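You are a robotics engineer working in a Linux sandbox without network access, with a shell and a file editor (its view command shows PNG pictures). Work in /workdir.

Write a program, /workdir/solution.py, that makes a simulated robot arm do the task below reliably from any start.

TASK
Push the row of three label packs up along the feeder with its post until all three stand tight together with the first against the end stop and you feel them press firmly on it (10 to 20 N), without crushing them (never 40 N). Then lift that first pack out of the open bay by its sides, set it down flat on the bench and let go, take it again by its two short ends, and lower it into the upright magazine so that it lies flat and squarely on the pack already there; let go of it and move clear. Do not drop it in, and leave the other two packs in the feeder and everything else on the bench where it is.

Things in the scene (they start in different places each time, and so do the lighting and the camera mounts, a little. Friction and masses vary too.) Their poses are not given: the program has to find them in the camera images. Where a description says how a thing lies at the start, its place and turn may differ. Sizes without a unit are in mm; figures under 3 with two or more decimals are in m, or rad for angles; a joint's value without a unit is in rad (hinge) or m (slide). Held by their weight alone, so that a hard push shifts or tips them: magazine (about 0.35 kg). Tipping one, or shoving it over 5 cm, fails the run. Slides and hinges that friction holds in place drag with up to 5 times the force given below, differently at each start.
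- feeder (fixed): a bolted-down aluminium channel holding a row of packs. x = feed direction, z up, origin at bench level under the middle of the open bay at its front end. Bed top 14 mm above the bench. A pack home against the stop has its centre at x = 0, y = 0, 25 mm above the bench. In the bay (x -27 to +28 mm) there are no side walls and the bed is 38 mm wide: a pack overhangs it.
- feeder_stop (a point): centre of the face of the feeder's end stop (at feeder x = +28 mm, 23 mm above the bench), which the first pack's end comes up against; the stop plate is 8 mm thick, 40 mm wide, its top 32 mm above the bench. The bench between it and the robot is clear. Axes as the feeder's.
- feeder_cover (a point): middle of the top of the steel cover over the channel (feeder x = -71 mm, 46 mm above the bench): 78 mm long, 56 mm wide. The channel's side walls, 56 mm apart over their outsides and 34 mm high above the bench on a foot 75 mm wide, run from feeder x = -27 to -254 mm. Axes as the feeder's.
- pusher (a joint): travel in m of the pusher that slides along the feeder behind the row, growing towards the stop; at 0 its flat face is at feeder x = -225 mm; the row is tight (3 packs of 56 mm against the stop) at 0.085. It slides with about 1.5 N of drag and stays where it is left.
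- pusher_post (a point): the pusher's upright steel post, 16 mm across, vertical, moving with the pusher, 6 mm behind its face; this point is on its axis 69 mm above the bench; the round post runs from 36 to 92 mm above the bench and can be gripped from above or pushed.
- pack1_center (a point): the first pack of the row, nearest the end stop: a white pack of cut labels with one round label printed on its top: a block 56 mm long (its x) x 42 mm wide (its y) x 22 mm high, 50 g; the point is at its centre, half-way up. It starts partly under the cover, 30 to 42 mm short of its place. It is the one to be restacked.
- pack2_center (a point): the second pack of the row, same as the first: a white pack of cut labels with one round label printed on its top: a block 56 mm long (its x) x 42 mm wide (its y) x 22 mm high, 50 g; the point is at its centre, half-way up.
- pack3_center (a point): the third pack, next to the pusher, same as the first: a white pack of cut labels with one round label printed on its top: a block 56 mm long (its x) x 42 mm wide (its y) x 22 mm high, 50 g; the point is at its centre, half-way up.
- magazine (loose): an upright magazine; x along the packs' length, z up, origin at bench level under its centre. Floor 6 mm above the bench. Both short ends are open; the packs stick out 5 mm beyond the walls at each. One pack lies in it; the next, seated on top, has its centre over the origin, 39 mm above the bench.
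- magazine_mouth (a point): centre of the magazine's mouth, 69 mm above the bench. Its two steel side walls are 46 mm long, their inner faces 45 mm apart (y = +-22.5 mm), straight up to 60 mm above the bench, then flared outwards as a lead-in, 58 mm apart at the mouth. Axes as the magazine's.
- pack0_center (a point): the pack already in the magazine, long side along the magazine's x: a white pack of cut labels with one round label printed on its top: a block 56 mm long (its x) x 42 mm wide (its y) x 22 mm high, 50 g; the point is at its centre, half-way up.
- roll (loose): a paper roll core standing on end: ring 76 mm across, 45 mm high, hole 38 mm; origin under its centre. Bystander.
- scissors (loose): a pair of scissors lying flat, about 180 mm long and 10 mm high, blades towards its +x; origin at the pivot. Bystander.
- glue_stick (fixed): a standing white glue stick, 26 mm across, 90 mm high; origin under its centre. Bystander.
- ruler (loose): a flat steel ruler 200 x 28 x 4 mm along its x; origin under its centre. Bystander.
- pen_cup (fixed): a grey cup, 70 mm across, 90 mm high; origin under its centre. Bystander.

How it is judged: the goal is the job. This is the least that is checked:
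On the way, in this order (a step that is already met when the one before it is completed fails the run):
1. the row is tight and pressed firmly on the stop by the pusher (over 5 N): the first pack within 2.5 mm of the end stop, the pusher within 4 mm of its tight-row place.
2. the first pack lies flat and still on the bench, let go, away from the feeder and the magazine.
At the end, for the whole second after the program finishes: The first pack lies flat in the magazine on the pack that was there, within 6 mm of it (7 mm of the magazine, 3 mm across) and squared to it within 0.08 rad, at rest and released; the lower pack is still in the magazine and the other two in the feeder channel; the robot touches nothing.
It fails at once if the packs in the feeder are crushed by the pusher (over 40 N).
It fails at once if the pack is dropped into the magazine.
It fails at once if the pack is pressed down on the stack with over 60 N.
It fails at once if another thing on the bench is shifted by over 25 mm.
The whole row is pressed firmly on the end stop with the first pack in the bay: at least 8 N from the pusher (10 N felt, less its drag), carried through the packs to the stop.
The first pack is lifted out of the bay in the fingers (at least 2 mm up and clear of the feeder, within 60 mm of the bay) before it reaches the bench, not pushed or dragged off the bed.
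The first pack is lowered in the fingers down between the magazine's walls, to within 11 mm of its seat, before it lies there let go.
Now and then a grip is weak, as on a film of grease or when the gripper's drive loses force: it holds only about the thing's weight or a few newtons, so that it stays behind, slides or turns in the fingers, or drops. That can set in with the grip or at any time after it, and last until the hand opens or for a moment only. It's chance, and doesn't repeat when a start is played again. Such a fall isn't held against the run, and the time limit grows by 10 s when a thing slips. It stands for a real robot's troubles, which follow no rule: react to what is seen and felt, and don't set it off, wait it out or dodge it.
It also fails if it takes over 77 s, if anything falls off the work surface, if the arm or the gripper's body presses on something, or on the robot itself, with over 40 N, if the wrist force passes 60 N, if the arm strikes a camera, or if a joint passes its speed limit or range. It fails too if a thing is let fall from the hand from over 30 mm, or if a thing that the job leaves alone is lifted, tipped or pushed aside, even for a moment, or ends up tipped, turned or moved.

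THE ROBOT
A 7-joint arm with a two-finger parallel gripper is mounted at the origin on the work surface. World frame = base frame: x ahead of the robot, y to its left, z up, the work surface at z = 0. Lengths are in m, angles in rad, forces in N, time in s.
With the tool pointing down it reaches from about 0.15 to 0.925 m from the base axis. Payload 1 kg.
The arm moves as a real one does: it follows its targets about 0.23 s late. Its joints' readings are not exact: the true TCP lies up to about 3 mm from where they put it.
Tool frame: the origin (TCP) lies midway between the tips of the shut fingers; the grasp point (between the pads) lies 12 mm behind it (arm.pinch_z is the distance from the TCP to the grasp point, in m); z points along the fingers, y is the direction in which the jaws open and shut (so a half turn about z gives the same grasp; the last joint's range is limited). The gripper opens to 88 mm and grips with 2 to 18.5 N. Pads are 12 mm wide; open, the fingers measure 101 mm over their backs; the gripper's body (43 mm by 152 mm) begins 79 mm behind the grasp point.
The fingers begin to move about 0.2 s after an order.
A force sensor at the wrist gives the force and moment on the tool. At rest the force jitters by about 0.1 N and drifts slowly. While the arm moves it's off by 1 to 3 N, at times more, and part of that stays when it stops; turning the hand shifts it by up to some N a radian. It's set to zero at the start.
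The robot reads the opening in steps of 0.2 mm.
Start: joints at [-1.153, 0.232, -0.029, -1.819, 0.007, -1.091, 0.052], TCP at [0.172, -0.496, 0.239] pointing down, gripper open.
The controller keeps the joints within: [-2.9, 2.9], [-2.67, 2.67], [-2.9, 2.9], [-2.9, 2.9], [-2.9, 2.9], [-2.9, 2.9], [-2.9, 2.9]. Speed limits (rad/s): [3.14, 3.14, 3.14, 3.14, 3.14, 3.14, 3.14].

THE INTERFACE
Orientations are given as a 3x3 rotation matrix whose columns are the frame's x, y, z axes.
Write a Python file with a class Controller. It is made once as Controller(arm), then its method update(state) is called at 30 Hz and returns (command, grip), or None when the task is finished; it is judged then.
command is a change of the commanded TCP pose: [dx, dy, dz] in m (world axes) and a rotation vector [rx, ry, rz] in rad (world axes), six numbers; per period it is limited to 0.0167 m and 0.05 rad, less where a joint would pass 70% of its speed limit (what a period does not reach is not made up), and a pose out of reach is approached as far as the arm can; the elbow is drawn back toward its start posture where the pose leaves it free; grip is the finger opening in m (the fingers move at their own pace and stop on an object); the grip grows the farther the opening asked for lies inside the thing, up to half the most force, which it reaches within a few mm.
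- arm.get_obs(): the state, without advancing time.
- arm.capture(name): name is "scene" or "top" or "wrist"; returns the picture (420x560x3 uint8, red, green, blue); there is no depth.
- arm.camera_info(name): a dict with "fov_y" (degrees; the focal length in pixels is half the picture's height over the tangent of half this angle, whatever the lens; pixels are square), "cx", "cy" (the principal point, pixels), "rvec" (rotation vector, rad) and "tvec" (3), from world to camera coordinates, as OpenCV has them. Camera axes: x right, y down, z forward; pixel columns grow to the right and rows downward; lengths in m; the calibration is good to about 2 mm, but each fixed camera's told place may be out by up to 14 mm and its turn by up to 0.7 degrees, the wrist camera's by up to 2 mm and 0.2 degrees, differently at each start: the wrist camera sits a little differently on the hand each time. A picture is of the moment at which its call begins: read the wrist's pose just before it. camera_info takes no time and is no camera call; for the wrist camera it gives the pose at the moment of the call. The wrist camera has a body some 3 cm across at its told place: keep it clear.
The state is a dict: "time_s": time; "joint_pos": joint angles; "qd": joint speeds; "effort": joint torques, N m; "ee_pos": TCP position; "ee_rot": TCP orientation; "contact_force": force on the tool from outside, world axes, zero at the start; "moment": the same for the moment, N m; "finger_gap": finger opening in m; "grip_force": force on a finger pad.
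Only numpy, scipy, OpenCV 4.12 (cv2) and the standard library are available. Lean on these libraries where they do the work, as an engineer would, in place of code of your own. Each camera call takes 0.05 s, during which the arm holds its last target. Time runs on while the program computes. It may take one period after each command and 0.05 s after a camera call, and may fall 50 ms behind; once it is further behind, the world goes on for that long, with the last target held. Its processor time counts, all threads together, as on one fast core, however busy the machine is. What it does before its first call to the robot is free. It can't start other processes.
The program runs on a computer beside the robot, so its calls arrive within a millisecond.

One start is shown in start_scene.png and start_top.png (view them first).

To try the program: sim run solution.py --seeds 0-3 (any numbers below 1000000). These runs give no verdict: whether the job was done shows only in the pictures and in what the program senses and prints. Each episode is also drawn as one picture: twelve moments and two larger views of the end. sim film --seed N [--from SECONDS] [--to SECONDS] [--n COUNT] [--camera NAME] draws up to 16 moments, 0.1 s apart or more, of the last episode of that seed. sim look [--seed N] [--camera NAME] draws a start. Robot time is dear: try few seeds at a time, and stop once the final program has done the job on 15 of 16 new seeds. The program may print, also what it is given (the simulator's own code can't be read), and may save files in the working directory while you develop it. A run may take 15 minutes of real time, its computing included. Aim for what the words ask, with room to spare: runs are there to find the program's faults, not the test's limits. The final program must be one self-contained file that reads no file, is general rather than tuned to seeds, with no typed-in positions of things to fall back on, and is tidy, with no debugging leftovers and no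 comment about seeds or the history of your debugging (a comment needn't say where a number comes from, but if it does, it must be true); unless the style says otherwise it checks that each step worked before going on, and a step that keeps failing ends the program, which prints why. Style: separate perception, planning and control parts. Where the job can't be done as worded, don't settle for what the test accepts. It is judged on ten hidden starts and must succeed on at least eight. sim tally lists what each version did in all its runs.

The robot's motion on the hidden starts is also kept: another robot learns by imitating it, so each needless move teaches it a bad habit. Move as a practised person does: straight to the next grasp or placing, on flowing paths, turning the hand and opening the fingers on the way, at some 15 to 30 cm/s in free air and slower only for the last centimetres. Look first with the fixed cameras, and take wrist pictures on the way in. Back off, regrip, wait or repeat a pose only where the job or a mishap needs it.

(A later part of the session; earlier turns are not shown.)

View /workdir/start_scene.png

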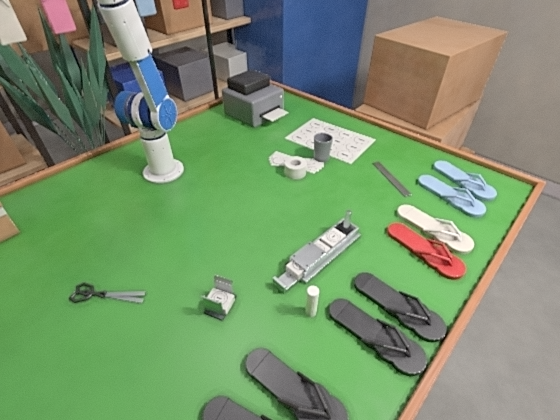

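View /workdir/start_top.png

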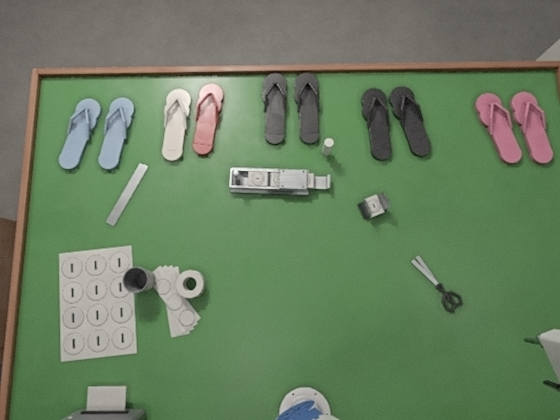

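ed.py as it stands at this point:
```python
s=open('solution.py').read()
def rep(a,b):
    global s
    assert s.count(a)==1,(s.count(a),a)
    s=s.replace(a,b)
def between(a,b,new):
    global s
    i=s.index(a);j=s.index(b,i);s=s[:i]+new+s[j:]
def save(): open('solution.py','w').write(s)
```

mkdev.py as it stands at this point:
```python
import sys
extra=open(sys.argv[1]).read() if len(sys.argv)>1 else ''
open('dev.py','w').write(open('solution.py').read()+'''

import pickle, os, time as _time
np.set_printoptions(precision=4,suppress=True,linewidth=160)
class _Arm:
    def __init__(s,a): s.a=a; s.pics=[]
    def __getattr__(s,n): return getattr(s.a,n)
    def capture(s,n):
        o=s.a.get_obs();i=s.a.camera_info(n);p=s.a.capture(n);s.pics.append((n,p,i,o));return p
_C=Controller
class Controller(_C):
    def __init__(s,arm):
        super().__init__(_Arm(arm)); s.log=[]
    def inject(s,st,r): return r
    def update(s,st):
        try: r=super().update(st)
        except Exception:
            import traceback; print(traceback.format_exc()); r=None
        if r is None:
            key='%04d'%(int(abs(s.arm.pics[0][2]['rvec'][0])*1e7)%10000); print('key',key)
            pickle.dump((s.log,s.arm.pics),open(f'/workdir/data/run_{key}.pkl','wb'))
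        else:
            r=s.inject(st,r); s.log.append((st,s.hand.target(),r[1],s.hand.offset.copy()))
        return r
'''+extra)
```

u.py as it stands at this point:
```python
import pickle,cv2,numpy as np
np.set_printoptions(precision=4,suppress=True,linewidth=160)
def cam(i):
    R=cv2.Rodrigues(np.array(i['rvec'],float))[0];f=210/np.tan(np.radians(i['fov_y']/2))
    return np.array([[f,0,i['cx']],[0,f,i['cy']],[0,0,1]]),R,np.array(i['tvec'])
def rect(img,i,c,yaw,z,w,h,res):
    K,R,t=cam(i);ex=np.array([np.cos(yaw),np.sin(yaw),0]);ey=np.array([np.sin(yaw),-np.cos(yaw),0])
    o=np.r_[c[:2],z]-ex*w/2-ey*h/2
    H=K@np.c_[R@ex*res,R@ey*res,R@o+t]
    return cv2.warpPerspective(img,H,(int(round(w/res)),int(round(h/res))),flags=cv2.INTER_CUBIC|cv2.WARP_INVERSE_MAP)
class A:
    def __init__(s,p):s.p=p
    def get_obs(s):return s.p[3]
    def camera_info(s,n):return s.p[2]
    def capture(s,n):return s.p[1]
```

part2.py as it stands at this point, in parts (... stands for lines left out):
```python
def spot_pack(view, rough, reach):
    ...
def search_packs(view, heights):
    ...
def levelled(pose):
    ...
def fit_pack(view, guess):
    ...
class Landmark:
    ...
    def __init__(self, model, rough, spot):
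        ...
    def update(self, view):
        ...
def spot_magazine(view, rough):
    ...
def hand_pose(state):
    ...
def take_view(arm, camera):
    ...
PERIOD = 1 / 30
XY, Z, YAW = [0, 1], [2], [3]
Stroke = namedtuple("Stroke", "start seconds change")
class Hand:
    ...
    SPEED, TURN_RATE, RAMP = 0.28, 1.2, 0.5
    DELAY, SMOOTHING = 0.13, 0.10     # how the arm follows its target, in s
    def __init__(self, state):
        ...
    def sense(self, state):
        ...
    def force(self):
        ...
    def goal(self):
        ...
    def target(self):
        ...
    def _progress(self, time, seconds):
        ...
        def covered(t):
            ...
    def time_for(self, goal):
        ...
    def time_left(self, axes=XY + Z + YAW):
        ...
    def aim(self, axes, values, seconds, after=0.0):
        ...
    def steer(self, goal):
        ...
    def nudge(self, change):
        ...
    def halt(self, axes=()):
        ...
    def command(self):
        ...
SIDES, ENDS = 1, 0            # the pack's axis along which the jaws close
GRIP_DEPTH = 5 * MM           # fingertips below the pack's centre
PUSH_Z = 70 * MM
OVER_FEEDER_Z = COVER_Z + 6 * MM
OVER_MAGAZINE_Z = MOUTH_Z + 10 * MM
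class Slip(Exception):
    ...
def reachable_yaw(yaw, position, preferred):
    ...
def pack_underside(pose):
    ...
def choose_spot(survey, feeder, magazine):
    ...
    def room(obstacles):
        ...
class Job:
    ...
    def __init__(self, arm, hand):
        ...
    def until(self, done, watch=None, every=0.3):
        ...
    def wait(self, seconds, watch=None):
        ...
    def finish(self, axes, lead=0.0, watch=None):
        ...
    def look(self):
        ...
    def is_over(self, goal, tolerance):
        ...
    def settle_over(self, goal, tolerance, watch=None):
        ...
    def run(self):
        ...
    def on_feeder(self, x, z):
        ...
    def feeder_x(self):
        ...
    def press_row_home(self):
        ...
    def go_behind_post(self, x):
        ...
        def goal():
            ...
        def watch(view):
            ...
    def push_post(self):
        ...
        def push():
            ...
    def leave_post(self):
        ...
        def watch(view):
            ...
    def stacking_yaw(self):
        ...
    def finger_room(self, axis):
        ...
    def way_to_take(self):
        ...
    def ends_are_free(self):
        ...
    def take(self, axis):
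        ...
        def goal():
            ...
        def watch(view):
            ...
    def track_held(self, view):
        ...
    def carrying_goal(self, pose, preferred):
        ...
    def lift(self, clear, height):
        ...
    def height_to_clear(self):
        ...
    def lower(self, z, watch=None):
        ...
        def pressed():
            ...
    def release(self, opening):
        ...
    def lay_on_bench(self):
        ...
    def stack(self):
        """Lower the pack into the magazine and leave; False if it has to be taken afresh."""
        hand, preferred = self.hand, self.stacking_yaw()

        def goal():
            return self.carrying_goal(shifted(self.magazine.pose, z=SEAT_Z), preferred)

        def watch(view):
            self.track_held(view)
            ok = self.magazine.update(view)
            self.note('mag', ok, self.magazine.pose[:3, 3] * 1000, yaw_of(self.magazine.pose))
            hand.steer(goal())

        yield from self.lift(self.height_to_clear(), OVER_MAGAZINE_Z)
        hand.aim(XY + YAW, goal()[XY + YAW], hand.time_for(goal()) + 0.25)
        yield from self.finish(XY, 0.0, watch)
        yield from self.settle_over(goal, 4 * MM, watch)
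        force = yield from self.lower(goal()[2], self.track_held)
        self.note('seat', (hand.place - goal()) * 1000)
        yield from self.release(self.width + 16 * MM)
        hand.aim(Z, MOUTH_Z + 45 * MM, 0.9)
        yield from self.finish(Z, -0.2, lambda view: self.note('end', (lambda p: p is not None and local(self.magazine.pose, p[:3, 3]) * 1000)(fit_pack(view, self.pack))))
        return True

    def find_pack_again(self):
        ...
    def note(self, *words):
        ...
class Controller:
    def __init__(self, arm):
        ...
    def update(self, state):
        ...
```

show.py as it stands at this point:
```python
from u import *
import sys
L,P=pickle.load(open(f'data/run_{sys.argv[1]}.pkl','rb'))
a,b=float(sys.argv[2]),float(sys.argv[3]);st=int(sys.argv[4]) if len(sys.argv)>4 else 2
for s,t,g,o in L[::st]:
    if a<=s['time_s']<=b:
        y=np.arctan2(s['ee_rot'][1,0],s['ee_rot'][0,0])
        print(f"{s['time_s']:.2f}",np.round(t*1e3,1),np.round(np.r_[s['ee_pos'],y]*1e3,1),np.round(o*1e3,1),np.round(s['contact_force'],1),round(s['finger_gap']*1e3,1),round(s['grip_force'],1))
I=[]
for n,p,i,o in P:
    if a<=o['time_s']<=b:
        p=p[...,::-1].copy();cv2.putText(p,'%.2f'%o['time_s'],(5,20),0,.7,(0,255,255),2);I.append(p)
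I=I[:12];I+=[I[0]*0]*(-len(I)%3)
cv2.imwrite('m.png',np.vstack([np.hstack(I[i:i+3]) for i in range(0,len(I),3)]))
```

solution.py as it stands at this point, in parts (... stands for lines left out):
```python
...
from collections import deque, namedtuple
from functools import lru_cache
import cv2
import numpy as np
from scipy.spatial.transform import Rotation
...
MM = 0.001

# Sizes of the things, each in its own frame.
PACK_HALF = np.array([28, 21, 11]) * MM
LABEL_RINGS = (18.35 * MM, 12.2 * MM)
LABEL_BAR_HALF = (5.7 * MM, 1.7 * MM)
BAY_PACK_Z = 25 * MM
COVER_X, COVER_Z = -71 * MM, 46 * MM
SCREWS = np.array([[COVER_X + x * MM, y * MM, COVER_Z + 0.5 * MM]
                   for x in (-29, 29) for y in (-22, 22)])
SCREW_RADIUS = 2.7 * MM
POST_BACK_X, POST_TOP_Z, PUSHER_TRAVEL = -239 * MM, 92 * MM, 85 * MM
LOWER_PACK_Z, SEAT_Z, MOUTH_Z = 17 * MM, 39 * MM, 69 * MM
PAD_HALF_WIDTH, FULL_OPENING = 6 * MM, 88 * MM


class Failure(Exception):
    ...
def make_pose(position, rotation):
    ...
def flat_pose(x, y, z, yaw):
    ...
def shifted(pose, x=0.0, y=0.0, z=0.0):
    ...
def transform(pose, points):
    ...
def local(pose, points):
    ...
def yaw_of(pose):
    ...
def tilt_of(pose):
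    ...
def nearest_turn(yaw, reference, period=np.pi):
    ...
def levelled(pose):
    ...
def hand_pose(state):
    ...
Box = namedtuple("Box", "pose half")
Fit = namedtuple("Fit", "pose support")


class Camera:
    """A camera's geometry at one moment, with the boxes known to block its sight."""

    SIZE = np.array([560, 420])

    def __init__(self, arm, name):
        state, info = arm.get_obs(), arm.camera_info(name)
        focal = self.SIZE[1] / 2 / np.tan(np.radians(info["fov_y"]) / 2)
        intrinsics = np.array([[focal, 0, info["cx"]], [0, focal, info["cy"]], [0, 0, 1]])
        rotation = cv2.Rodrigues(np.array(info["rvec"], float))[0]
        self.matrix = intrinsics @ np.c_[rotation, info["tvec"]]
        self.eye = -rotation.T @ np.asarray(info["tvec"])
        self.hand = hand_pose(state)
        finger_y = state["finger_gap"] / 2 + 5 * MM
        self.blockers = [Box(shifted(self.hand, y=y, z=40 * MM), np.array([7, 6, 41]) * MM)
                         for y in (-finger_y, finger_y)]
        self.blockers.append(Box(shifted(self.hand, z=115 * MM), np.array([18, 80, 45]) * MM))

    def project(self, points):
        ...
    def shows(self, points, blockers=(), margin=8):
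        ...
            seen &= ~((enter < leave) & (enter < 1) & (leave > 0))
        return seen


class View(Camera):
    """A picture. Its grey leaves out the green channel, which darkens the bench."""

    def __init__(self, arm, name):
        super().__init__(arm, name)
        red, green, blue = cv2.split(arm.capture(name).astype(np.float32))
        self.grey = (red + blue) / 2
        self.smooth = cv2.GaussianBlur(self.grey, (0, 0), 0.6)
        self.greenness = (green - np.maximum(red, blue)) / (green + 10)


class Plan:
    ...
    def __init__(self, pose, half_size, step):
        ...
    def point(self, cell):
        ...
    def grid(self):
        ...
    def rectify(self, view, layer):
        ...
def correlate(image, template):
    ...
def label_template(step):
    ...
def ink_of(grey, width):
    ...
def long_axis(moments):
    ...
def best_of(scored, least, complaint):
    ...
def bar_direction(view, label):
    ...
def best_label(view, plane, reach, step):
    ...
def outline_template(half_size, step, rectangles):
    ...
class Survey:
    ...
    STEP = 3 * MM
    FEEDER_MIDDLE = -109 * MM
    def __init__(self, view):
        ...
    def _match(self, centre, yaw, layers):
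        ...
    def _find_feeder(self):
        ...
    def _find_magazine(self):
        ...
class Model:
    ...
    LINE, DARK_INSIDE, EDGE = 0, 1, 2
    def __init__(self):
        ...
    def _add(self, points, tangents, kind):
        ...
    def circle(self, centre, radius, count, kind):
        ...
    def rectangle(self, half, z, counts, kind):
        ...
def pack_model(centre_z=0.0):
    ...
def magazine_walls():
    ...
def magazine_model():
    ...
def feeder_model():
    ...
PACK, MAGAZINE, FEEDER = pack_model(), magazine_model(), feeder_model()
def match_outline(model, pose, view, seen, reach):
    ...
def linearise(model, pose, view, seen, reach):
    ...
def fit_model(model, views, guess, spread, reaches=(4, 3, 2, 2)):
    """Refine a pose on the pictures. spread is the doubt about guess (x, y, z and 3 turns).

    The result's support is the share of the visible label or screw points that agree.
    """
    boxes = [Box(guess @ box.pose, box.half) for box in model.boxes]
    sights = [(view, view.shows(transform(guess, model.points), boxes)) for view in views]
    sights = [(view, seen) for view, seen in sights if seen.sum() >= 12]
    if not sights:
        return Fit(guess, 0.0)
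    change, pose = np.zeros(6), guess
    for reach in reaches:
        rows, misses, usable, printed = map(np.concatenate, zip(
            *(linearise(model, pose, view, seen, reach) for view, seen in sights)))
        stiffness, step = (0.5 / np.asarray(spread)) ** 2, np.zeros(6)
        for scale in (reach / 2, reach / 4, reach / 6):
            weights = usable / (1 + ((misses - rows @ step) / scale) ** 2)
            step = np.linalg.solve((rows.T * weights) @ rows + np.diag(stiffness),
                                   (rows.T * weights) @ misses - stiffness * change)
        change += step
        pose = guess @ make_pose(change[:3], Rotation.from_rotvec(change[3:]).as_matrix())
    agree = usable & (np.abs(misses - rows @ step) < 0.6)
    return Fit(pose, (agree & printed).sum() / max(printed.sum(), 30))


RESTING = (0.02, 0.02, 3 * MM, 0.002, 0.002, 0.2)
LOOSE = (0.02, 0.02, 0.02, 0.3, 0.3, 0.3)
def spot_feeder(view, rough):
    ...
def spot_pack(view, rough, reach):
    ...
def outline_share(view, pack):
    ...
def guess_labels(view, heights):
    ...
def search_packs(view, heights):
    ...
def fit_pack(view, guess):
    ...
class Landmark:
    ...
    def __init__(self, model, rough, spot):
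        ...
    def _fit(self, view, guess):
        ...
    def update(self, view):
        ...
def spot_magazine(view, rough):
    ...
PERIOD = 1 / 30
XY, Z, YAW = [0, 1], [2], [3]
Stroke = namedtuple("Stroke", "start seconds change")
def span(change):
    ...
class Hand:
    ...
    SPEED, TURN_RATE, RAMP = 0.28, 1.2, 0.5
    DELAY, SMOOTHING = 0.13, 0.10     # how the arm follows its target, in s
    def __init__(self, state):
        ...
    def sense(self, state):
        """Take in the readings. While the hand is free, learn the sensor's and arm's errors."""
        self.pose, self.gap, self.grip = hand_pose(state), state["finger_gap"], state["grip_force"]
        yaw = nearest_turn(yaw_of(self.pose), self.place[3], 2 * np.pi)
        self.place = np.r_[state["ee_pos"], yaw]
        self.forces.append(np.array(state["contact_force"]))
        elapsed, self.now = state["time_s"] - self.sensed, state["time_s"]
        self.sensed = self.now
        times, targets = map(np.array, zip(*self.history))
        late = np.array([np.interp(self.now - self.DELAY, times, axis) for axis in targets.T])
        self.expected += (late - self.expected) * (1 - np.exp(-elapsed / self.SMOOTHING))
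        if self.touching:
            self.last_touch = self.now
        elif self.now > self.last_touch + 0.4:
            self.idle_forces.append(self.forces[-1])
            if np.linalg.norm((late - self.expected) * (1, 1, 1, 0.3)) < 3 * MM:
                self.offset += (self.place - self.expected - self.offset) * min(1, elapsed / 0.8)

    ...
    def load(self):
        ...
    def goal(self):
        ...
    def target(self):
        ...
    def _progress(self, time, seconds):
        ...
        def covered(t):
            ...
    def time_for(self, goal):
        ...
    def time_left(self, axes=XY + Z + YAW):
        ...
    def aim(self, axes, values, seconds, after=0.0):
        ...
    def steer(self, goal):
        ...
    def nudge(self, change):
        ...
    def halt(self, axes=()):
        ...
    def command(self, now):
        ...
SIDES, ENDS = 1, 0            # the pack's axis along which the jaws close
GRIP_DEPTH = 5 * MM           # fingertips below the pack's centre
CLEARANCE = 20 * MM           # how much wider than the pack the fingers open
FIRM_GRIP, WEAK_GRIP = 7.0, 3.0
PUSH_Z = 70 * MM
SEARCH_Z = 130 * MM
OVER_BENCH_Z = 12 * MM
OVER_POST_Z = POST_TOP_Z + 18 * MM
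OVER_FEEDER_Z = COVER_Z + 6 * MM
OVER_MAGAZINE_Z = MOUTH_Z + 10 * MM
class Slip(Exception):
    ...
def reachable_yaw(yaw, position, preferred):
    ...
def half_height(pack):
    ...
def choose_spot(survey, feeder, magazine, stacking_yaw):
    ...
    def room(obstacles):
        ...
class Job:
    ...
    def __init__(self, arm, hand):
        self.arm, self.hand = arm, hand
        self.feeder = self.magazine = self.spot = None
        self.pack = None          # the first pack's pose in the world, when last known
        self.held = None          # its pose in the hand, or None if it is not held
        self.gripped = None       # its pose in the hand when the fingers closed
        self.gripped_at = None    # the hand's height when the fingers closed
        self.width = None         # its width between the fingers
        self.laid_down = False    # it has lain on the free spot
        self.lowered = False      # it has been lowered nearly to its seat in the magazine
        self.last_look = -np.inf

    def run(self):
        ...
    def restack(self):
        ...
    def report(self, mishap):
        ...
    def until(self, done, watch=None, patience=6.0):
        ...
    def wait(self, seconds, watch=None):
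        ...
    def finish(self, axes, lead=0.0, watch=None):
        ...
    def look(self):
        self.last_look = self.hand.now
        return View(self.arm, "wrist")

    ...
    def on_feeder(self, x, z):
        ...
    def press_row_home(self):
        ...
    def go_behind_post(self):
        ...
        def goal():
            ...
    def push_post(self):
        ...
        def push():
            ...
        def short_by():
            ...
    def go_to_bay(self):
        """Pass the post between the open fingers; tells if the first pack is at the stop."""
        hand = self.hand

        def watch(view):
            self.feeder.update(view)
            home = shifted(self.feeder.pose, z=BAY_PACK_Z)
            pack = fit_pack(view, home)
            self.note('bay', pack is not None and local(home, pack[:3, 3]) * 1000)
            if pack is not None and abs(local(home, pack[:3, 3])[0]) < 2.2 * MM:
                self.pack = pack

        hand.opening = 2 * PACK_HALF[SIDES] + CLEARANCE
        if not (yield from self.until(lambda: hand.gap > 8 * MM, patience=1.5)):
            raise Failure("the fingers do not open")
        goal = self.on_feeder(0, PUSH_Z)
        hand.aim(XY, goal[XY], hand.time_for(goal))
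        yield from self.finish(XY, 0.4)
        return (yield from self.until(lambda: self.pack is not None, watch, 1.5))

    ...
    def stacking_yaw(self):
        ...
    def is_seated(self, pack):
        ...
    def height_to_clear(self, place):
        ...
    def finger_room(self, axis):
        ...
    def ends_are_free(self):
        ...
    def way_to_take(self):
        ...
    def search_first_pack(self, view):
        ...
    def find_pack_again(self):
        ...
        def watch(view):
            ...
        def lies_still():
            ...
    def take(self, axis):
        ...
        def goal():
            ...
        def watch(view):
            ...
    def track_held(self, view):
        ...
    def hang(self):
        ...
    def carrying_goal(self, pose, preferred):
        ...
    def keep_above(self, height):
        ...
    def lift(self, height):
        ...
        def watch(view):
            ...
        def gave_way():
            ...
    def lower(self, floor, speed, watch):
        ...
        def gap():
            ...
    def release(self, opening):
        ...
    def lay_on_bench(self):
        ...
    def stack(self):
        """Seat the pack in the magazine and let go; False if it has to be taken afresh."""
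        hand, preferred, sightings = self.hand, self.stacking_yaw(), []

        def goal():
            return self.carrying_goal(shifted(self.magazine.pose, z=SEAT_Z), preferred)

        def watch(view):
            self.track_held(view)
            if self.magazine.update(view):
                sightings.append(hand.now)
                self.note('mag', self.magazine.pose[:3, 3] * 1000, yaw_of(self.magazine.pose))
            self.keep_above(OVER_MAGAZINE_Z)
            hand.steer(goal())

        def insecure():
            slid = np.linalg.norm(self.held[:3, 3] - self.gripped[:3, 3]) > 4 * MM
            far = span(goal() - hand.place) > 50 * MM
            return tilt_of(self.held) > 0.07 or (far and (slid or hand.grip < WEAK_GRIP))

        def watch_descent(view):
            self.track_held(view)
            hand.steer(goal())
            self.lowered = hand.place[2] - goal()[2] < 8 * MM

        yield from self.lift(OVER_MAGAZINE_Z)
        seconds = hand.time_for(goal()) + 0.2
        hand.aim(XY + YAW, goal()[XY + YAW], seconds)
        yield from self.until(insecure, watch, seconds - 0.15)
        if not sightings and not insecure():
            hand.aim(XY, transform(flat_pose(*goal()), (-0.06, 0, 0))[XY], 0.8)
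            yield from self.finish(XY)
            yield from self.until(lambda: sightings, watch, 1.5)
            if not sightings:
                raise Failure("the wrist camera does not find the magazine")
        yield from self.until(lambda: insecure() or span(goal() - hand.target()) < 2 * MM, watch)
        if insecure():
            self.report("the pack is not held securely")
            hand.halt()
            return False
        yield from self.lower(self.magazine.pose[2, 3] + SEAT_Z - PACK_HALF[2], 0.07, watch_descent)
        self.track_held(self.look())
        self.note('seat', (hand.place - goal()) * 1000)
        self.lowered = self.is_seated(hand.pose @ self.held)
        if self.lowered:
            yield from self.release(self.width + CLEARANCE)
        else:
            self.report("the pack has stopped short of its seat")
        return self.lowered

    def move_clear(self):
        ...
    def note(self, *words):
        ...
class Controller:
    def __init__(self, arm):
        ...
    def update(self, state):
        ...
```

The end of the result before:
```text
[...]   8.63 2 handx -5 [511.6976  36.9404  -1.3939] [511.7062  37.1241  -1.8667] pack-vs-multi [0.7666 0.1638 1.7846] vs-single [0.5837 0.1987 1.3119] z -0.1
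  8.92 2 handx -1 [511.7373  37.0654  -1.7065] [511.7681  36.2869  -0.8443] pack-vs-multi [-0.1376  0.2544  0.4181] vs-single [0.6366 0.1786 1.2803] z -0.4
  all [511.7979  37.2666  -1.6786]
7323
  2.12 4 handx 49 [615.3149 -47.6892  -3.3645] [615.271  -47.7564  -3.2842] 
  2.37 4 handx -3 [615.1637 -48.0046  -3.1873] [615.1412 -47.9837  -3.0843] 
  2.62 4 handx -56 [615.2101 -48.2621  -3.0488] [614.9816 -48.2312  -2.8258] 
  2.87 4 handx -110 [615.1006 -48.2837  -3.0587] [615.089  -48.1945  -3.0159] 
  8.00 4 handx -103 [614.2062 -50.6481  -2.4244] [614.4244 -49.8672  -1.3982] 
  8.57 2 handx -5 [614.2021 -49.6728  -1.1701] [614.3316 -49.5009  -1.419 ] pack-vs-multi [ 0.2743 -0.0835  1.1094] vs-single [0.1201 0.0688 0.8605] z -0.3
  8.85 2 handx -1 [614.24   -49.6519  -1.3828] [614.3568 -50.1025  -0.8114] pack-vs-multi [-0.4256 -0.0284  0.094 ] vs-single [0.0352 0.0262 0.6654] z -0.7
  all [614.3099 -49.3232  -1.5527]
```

```bash
cd /workdir; python3 - <<'E'
from ed import *
rep('''y * MM, COVER_Z + 0.5 * MM]
                   for x in (-29, 29) for y in (-22, 22)])''','''y * MM, COVER_Z]
                   for x in (-28.9, 28.9) for y in (-21.95, 21.95)])''')
rep('''    def __init__(self, arm, name):
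        super().__init__(arm, name)
''','''    def __init__(self, arm, name, speed=0.0):
        super().__init__(arm, name)
        self.trust = 1 / (1 + (speed / 0.07) ** 2)    # a moving camera smears its picture
''')
rep('''    change, pose = np.zeros(6), guess
''','''    trust = np.concatenate([np.full(seen.sum(), view.trust) for view, seen in sights])
    change, pose = np.zeros(6), guess
''')
rep("weights = usable / (1","weights = usable * trust / trust.max() / (1")
rep('''        self.expected += (late''','''        self.speed = np.linalg.norm((late - self.expected)[:3]) / self.SMOOTHING
        self.expected += (late''')
rep('View(self.arm, "wrist")','View(self.arm, "wrist", self.hand.speed)')
rep("if pack is not None and abs(local(home, pack[:3, 3])[0]) < 2.2 * MM:","if pack is not None and local(home, pack[:3, 3])[0] > -2.2 * MM:")
rep('''        yield from self.finish(XY, 0.4)
''','''        bay = transform(shifted(self.feeder.pose, z=BAY_PACK_Z), PACK.points)
        yield from self.until(lambda: Camera(self.arm, "wrist").shows(bay, margin=15).all(),
                              patience=hand.time_left(XY))
''')
between('        hand, preferred, sightings = self.hand, self.stacking_yaw(), []','        def goal','''        hand, preferred = self.hand, self.stacking_yaw()

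''')
rep("                sightings.append(hand.now)\n","                self.magazine_measured = True\n")
rep('''        self.last_look = -np.inf
''','''        self.magazine_measured = False    # it has been seen from close by
        self.last_look = -np.inf
''')
between('        yield from self.until(insecure, watch, seconds','        if insecure():','''        yield from self.until(insecure, watch, seconds - 0.15)
        if not self.magazine_measured and not insecure():
            hand.aim(XY, transform(flat_pose(*goal()), (-0.06, 0, 0))[XY], 0.8)
            yield from self.finish(XY)
            if not (yield from self.until(lambda: self.magazine_measured, watch, 1.5)):
                raise Failure("the wrist camera does not find the magazine")
        yield from self.until(lambda: insecure() or span(goal() - hand.place) < 25 * MM, watch)
        yield from self.until(lambda: insecure() or span(goal() - hand.place) < 12 * MM)
        watch(self.look())
''')
rep("if not self.magazine_measured and not insecure():","if not (self.magazine_measured or insecure()):")
save()
E
cat >> inj.py <<'E'
_i0=_inject
def _inject2(s,st,r):
    r2=_i0(s,st,r)
    if r2 is not r and SOFT and len(s.plan)==len(PLAN)-1: s.soft=True; s.until=-1
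    if getattr(s,'soft',False):
        if r[1]>s.w: s.soft=False
        else: return (r[0],s.w-0.0004)
    return r2
Controller.inject=_inject2
SOFT=__SOFT__
E
mk(){ sed "s/__PLAN__/$1/; s/__SOFT__/$2/" inj.py > /tmp/i.py; python3 mkdev.py /tmp/i.py; }
mk "['ends and dm<110','ends and dm<3 and z<72']" False; sim run dev.py --seeds 10 | grep -v "held True"
mk "['ends and z>40']" True; sim run dev.py --seeds 14 | grep -v "held True"
```

```text
seed 10: ran (28.12 s)
  peaks (forces smoothed over 0.04 s; joint_speed as a share of its limit): {'wrist_N': 19.53, 'joint_speed': 0.37}
  printed:
    6.48 push 18.8 18.5097 -2.0941 8.1294 [ 4.2317 18.0476 -5.3152]
    7.78 bay [-0.0247  0.0816  0.6553]
    9.12 grip 0.0419 9.2527 [-1.1005  0.2434  0.5242 -0.8942]
    11.98 lower -0.0467 [-0.8104  0.3397  3.1082]
    15.02 grip 0.0559 9.253 [-0.0704  0.0865 -0.0998  0.5357]
    15.30 mag [ 686.7055 -186.1893   -1.7541] -0.2171
    15.55 INJECT ends and dm<110
    15.58 mag [ 686.7152 -186.189    -1.7613] -0.2174
    15.77 mag [ 686.756  -186.2023   -1.8176] -0.2175
    15.8 s: the pack is not held securely
    16.05 held False [-0.0324  1.7713  4.3924] 1.5708 0.0005 0.0
    16.1 s: the pack has left the fingers
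    16.80 found [639.9596 -97.4444   9.3934] -0.2749 0.0072
    18.22 grip 0.0559 9.2541 [ 0.1377 -0.205   0.8585 -0.3776]
    18.50 mag [ 686.8016 -186.171    -1.819 ] -0.223
    18.78 mag [ 686.8149 -186.1685   -1.8354] -0.2229
    19.07 mag [ 686.8542 -186.1698   -1.9067] -0.2232
    19.35 mag [ 687.1967 -186.1699   -2.3906] -0.2222
    19.50 mag [ 687.2857 -186.1881   -2.243 ] -0.2235
    20.00 INJECT ends and dm<3 and z<72
    20.35 held False [-0.2046  1.8253  4.0469] 1.5729 0.002 0.0
    20.5 s: the pack has left the fingers
    21.20 found [ 692.1925 -187.1551   36.5683] -0.2255 0.0116
    22.68 grip 0.0559 9.2536 [ 0.3671 -0.2183  0.4568 -0.1077]
    25.48 lower -0.0669 [-1.3426  0.5891  3.5071]
    25.48 seat [ 0.0026  0.1465 -0.0628 -0.4527]
    26.77 end [ 0.5405 -0.0458 39.387 ] 0.0022
    key 2594
seed 10 drawn, picture: /workdir/pics/film_13_10.png
1 run
seed 14: ran (22.62 s)
  peaks (forces smoothed over 0.04 s; joint_speed as a share of its limit): {'wrist_N': 17.01, 'joint_speed': 0.35}
  printed:
    6.30 push 17.19 16.4295 -1.6267 5.19 [-4.0227 15.9694 -0.0913]
    7.60 bay [-0.198   0.0805  0.2882]
    8.93 grip 0.0419 9.2543 [ 0.0176 -0.5988  0.738  -0.8129]
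    9.5 s: the pack has left the fingers
    10.13 found [480.8866 -53.6166  24.9441] -1.3946 0.0071
    11.07 grip 0.0419 9.2532 [-0.156   0.0581  0.2189 -0.3045]
    13.87 lower -0.5055 [-1.1999 -0.6128  3.2487]
    16.93 grip 0.0559 9.2537 [-0.2155 -0.0794 -0.4556  0.0247]
    17.33 INJECT ends and z>40
    17.78 mag [ 625.1872 -131.4624   -0.2912] -0.0312
    18.07 mag [ 625.2588 -131.516    -0.6169] -0.0314
    18.35 mag [ 625.3485 -131.5159   -0.7798] -0.0301
    19.98 lower -0.1147 [-0.7719  1.0691  3.604 ]
    19.98 seat [-0.0995 -0.2788 -0.0187 -3.9029]
    21.27 end [ 0.7738 -0.5308 38.9956] -0.0017
    key 8681
seed 14 drawn, picture: /workdir/pics/film_14_14.png
1 run
```

```bash
cd /workdir; python3 show.py 8681 8.9 9.6 1; python3 show.py 8681 17.3 18 4; cat > plot.py <<'E'
from u import *
import sys
L,P=pickle.load(open(f'data/run_{sys.argv[1]}.pkl','rb'))
t=np.array([l[0]['time_s'] for l in L]);m=np.array([l[0]['ee_pos'] for l in L]);y=np.unwrap([np.arctan2(l[0]['ee_rot'][1,0],l[0]['ee_rot'][0,0]) for l in L])
v=np.linalg.norm(np.gradient(m,t,axis=0),axis=1);w=abs(np.gradient(y,t));F=np.array([np.linalg.norm(l[0]['contact_force']) for l in L]);g=np.array([l[0]['finger_gap'] for l in L])
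im=np.full((1000,1700,3),255,np.uint8);X=t/t[-1]*1680
for k,(n,a,s) in enumerate((('speed .35',v,.35),('turn 1.6',w,1.6),('z .25',m[:,2],.25),('F 22',F,22),('gap',g,.09))):
    cv2.line(im,(0,k*200+195),(1700,k*200+195),(180,180,180));cv2.polylines(im,[np.c_[X,k*200+195-a/s*190].astype(np.int32)],False,(200,0,0),1,16);cv2.putText(im,n,(5,k*200+20),0,.6,(0,0,0))
for s in range(int(t[-1])+1):x=int(s/t[-1]*1680);im[::5,x]=150;cv2.putText(im,str(s),(x,995),0,.5,(0,0,255))
cv2.imwrite('m.png',im)
E
python3 plot.py 8681
```

View /workdir/m.png

```text
8.90 [  481.    -53.5    19.9 -1393. ] [  481.2   -54.1    20.5 -1393.9] [ 0.1 -0.7  0.4 -0.6] [-0.2  0.   0.1] 44.7 0.0
8.93 [  481.    -53.5    20.1 -1393. ] [  481.    -54.1    20.5 -1393.8] [ 0.1 -0.7  0.4 -0.6] [-0.9  0.5  1.3] 41.9 9.3
9.02 [  481.    -53.5    20.6 -1393. ] [  481.    -54.1    20.5 -1393.8] [ 0.1 -0.7  0.4 -0.6] [-0.7  0.5  2.3] 41.9 9.3
9.05 [  481.    -53.5    21.7 -1393. ] [  481.    -54.1    20.5 -1393.7] [ 0.1 -0.7  0.4 -0.6] [-0.8  0.3  2.6] 41.9 9.3
9.08 [  481.    -53.5    23.6 -1393. ] [  481.    -54.1    20.5 -1393.7] [ 0.1 -0.7  0.4 -0.6] [-0.7  0.1  2.7] 41.9 9.3
9.12 [  481.    -53.5    26.2 -1393. ] [  481.    -54.1    20.5 -1393.7] [ 0.1 -0.7  0.4 -0.6] [-0.5 -0.2  0.8] 41.9 9.3
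9.15 [  481.    -53.5    29.5 -1393. ] [  481.    -54.1    20.5 -1393.6] [ 0.1 -0.7  0.4 -0.6] [-0.1 -0.5  0.2] 41.9 9.3
9.18 [  481.    -53.5    33.3 -1393. ] [  481.    -54.1    20.5 -1393.6] [ 0.1 -0.7  0.4 -0.6] [-0.1 -0.5 -0.1] 41.9 9.3
9.22 [  481.    -53.5    44.  -1393. ] [  480.9   -54.     20.5 -1393.5] [ 0.1 -0.7  0.4 -0.6] [ 1.3 -0.6 -1. ] 41.9 9.2
9.30 [  481.    -53.5    48.1 -1393. ] [  480.6   -53.1    23.  -1392.5] [ 0.1 -0.7  0.4 -0.6] [ 1.3  0.9 -1.4] 41.9 9.2
9.33 [  481.    -53.5    51.6 -1393. ] [  480.5   -52.8    24.8 -1392. ] [ 0.1 -0.7  0.4 -0.6] [ 1.6  0.4 -1.6] 41.7 9.2
9.37 [  481.    -53.5    54.4 -1393. ] [  480.5   -52.7    27.  -1391.7] [ 0.1 -0.7  0.4 -0.6] [ 1.8  0.5 -2.6] 41.7 9.2
9.40 [  481.    -53.5    56.5 -1392.9] [  480.5   -52.6    30.  -1391.5] [ 0.1 -0.7  0.4 -0.6] [ 1.2  0.1 -2.3] 41.5 9.2
9.43 [  481.1   -53.4    57.8 -1391.9] [  480.6   -52.6    33.6 -1391.5] [ 0.1 -0.7  0.4 -0.6] [1.8 0.4 0.2] 39.0 1.5
9.47 [  481.3   -53.3    37.4 -1389.2] [  480.1   -52.8    37.4 -1391.7] [ 0.1 -0.7  0.4 -0.6] [0.2 0.4 0.2] 33.4 0.0
9.50 [  481.3   -53.3    37.4 -1389.2] [  480.    -53.1    41.1 -1392.1] [ 0.1 -0.7  0.4 -0.6] [-0.5  0.2 -0.1] 30.7 0.0
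9.53 [  481.3   -53.3    37.4 -1389.2] [  480.1   -53.3    44.6 -1392.3] [ 0.1 -0.7  0.4 -0.6] [ 0.   0.4 -0.1] 29.4 0.0
9.57 [  481.3   -53.3    37.4 -1389.2] [  480.9   -53.5    47.  -1392.1] [ 0.1 -0.7  0.4 -0.6] [-0.5  0.3  1. ] 28.6 0.0
9.60 [  481.3   -53.3    37.4 -1389.2] [  481.6   -53.5    47.7 -1391.6] [ 0.1 -0.7  0.3 -0.6] [-0.4  0.3  0.8] 28.4 0.0
17.30 [  599.1     0.1    38.9 -1568.5] [  597.8     2.1     8.4 -1568.6] [ 0.3 -0.6  0.6  0.1] [-0.1  0.5 -1. ] 55.9 9.2
17.43 [  601.3   -10.     64.3 -1568.8] [  596.3     1.5    19.9 -1568.4] [ 0.3 -0.6  0.6  0.1] [-0.1  0.9 -0.5] 55.9 9.3
17.62 [  607.8   -38.9    83.2 -1569.7] [  600.4    -5.9    51.5 -1568.7] [ 0.3 -0.6  0.6  0.1] [-0.5 -0.2 -1.1] 55.9 9.2
17.75 [  613.3   -64.     84.6 -1570.4] [  604.1   -20.3    69.8 -1567.8] [ 0.3 -0.6  0.6  0.1] [-0.9  1.6 -0.3] 55.9 9.2
17.93 [  620.6   -98.7    84.6 -1575.7] [  610.9   -51.1    81.9 -1571. ] [ 0.3 -0.6  0.6  0.1] [-0.2  1.1 -0. ] 55.9 9.2
```

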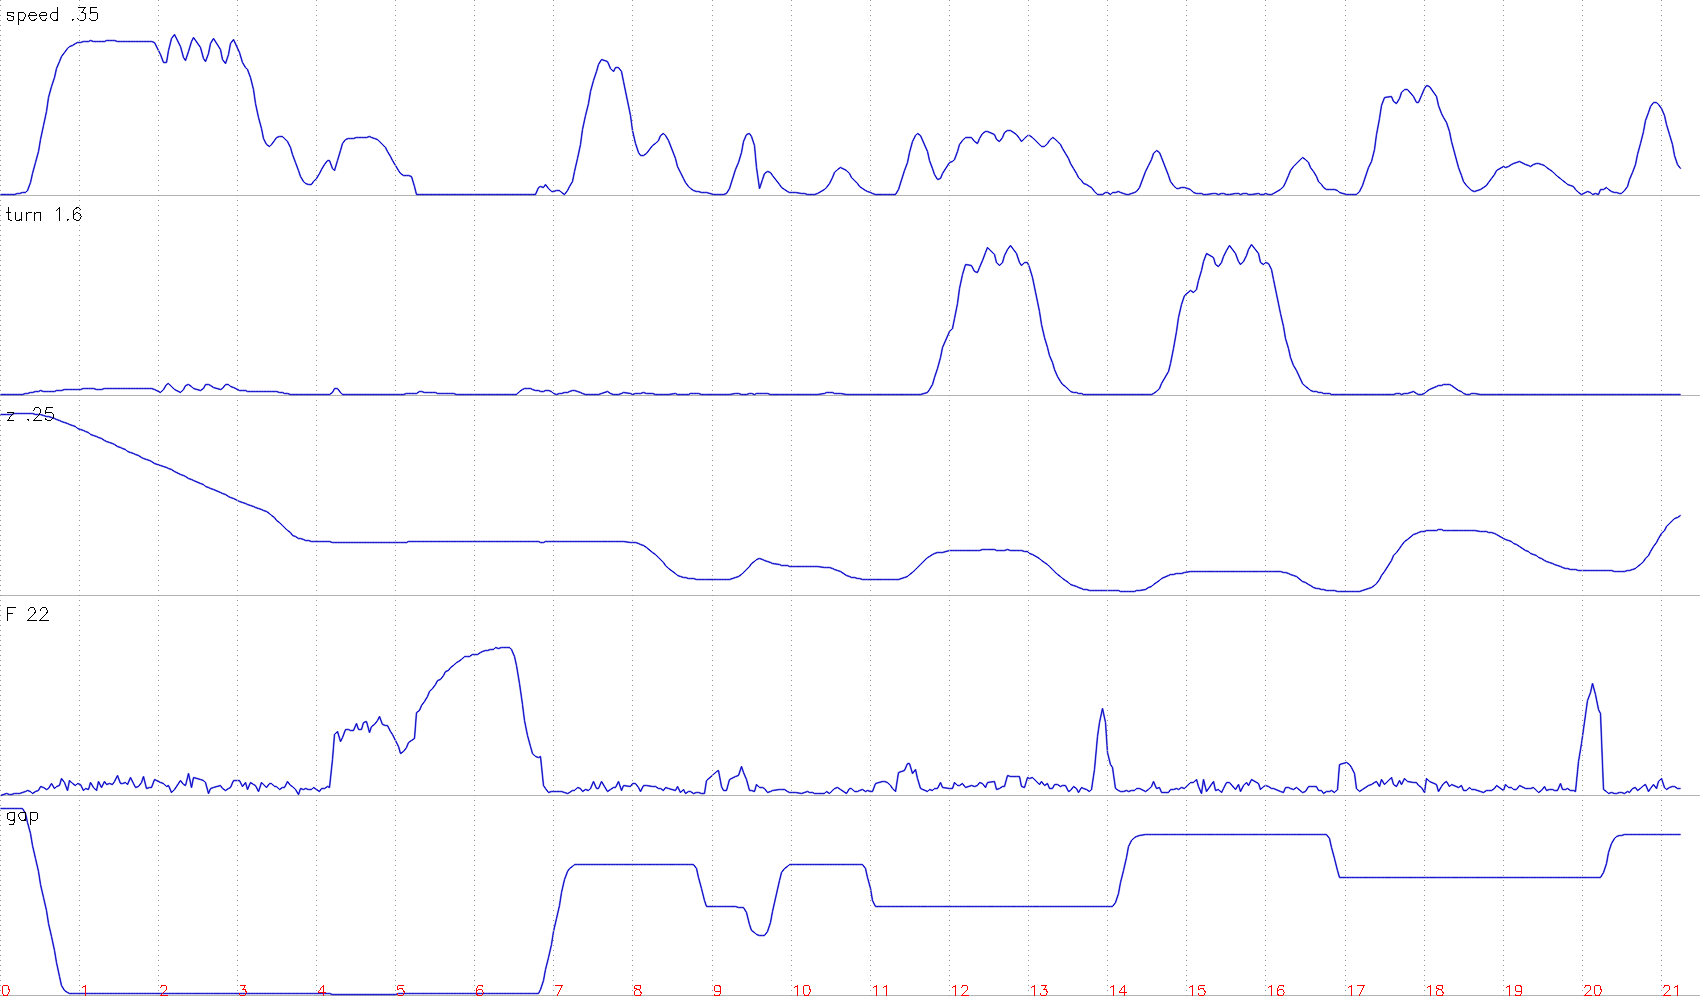

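```bash
cd /workdir; cat > inj2.py <<'E'

_u=Controller.update
def _update(s,st):
    if s.steps is not None:
        job=s.steps.gi_frame.f_locals['self']; h=s.hand
        if not hasattr(s,'ph'): s.ph=0
        held=job.held is not None
        if s.ph==0 and held: s.ph=1; s.t=st['time_s']
        if s.ph==1 and not held: s.ph=2
        if s.ph==2 and held and job.width>.05 and h.place[2]>.04: s.ph=3
        if s.ph==3 and not held: s.ph=4
        if s.ph==4 and held:
            s.ph=5; s.cg=job.carrying_goal
            def cg(pose,pref):
                return s.cg(shifted(pose,y=0.004) if pose[2,3]>.02 else pose,pref)
            job.carrying_goal=cg
        if s.ph==5 and not held: s.ph=6; job.carrying_goal=s.cg
        if (s.ph==1 and st['time_s']>s.t+.2) or s.ph==3: st=dict(st,grip_force=1.5)
    return _u(s,st)
Controller.update=_update
E
python3 mkdev.py inj2.py; sim run dev.py --seeds 16 | grep -v "held True"
```

```text
seed 16: ran (31.8 s)
  peaks (forces smoothed over 0.04 s; joint_speed as a share of its limit): {'wrist_N': 19.38, 'joint_speed': 0.35}
  printed:
    6.58 push 18.8 18.3517 -2.0318 7.9802 [ 3.6231 18.1224 -4.3045]
    7.88 bay [0.1023 0.0658 0.9557]
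    9.22 grip 0.0419 9.255 [-0.514  -0.3148  0.4852 -0.9184]
    9.8 s: the grip has given way
    10.48 found [542.7938 -27.2786  25.3488] 1.4988 0.0062
    11.30 grip 0.0419 9.2589 [-0.1093 -0.3678  0.4962 -0.0006]
    13.75 lower 1.0987 [-0.3645  0.9334  4.4808]
    16.78 grip 0.0559 9.2534 [-1.1394  0.4738 -0.3149  0.5076]
    17.07 mag [ 412.4062 -312.3068   -0.4999] 0.3621
    17.35 mag [ 412.8289 -311.6617    1.2728] 0.3647
    17.47 mag [ 412.6367 -311.863     1.0329] 0.3672
    17.5 s: the pack is not held securely
    19.03 lower 1.033 [-1.1735  0.9897  6.5333]
    19.72 grip 0.0559 9.254 [-0.7031  0.1202 -0.8112  1.8932]
    20.00 mag [ 413.238  -311.5696    2.2156] 0.3667
    20.28 mag [ 413.0521 -311.7251    1.9157] 0.3673
    20.57 mag [ 412.9214 -311.8476    1.689 ] 0.365
    20.85 mag [ 412.2861 -312.4363    0.624 ] 0.3625
    21.10 mag [ 412.3849 -312.4759    0.5213] 0.3619
    22.03 lower 26.7451 [ 0.1983 -2.1634  4.1645]
    22.03 seat [ 1.3122 -2.8246 27.5101  3.6145]
    22.0 s: the pack has stopped short of its seat
    24.45 lower -0.0947 [-0.9959  1.5666  3.4294]
    24.7 s: the pack is not where it was
    25.40 found [ 428.7418 -176.5855   11.6962] 0.3625 0.003
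    26.12 grip 0.0559 9.2551 [ 0.2294 -0.3348  0.2641  0.3056]
    26.40 mag [ 411.3315 -307.6936    2.9672] 0.3677
    26.68 mag [ 411.2061 -307.7873    2.7803] 0.3666
    26.97 mag [ 410.6086 -308.2271    1.7947] 0.3699
    27.25 mag [ 409.9391 -308.8487    0.6394] 0.3645
    27.53 mag [ 410.0381 -308.8879    0.5564] 0.3646
    29.17 lower -0.2584 [-0.3623  0.321   4.0407]
    29.17 seat [ 0.1579 -0.2116 -0.168  -5.4651]
    30.45 end [ 0.1344 -0.6432 38.9891] -0.0032
    key 2692
seed 16 drawn, picture: /workdir/pics/film_15_16.png
1 run
```

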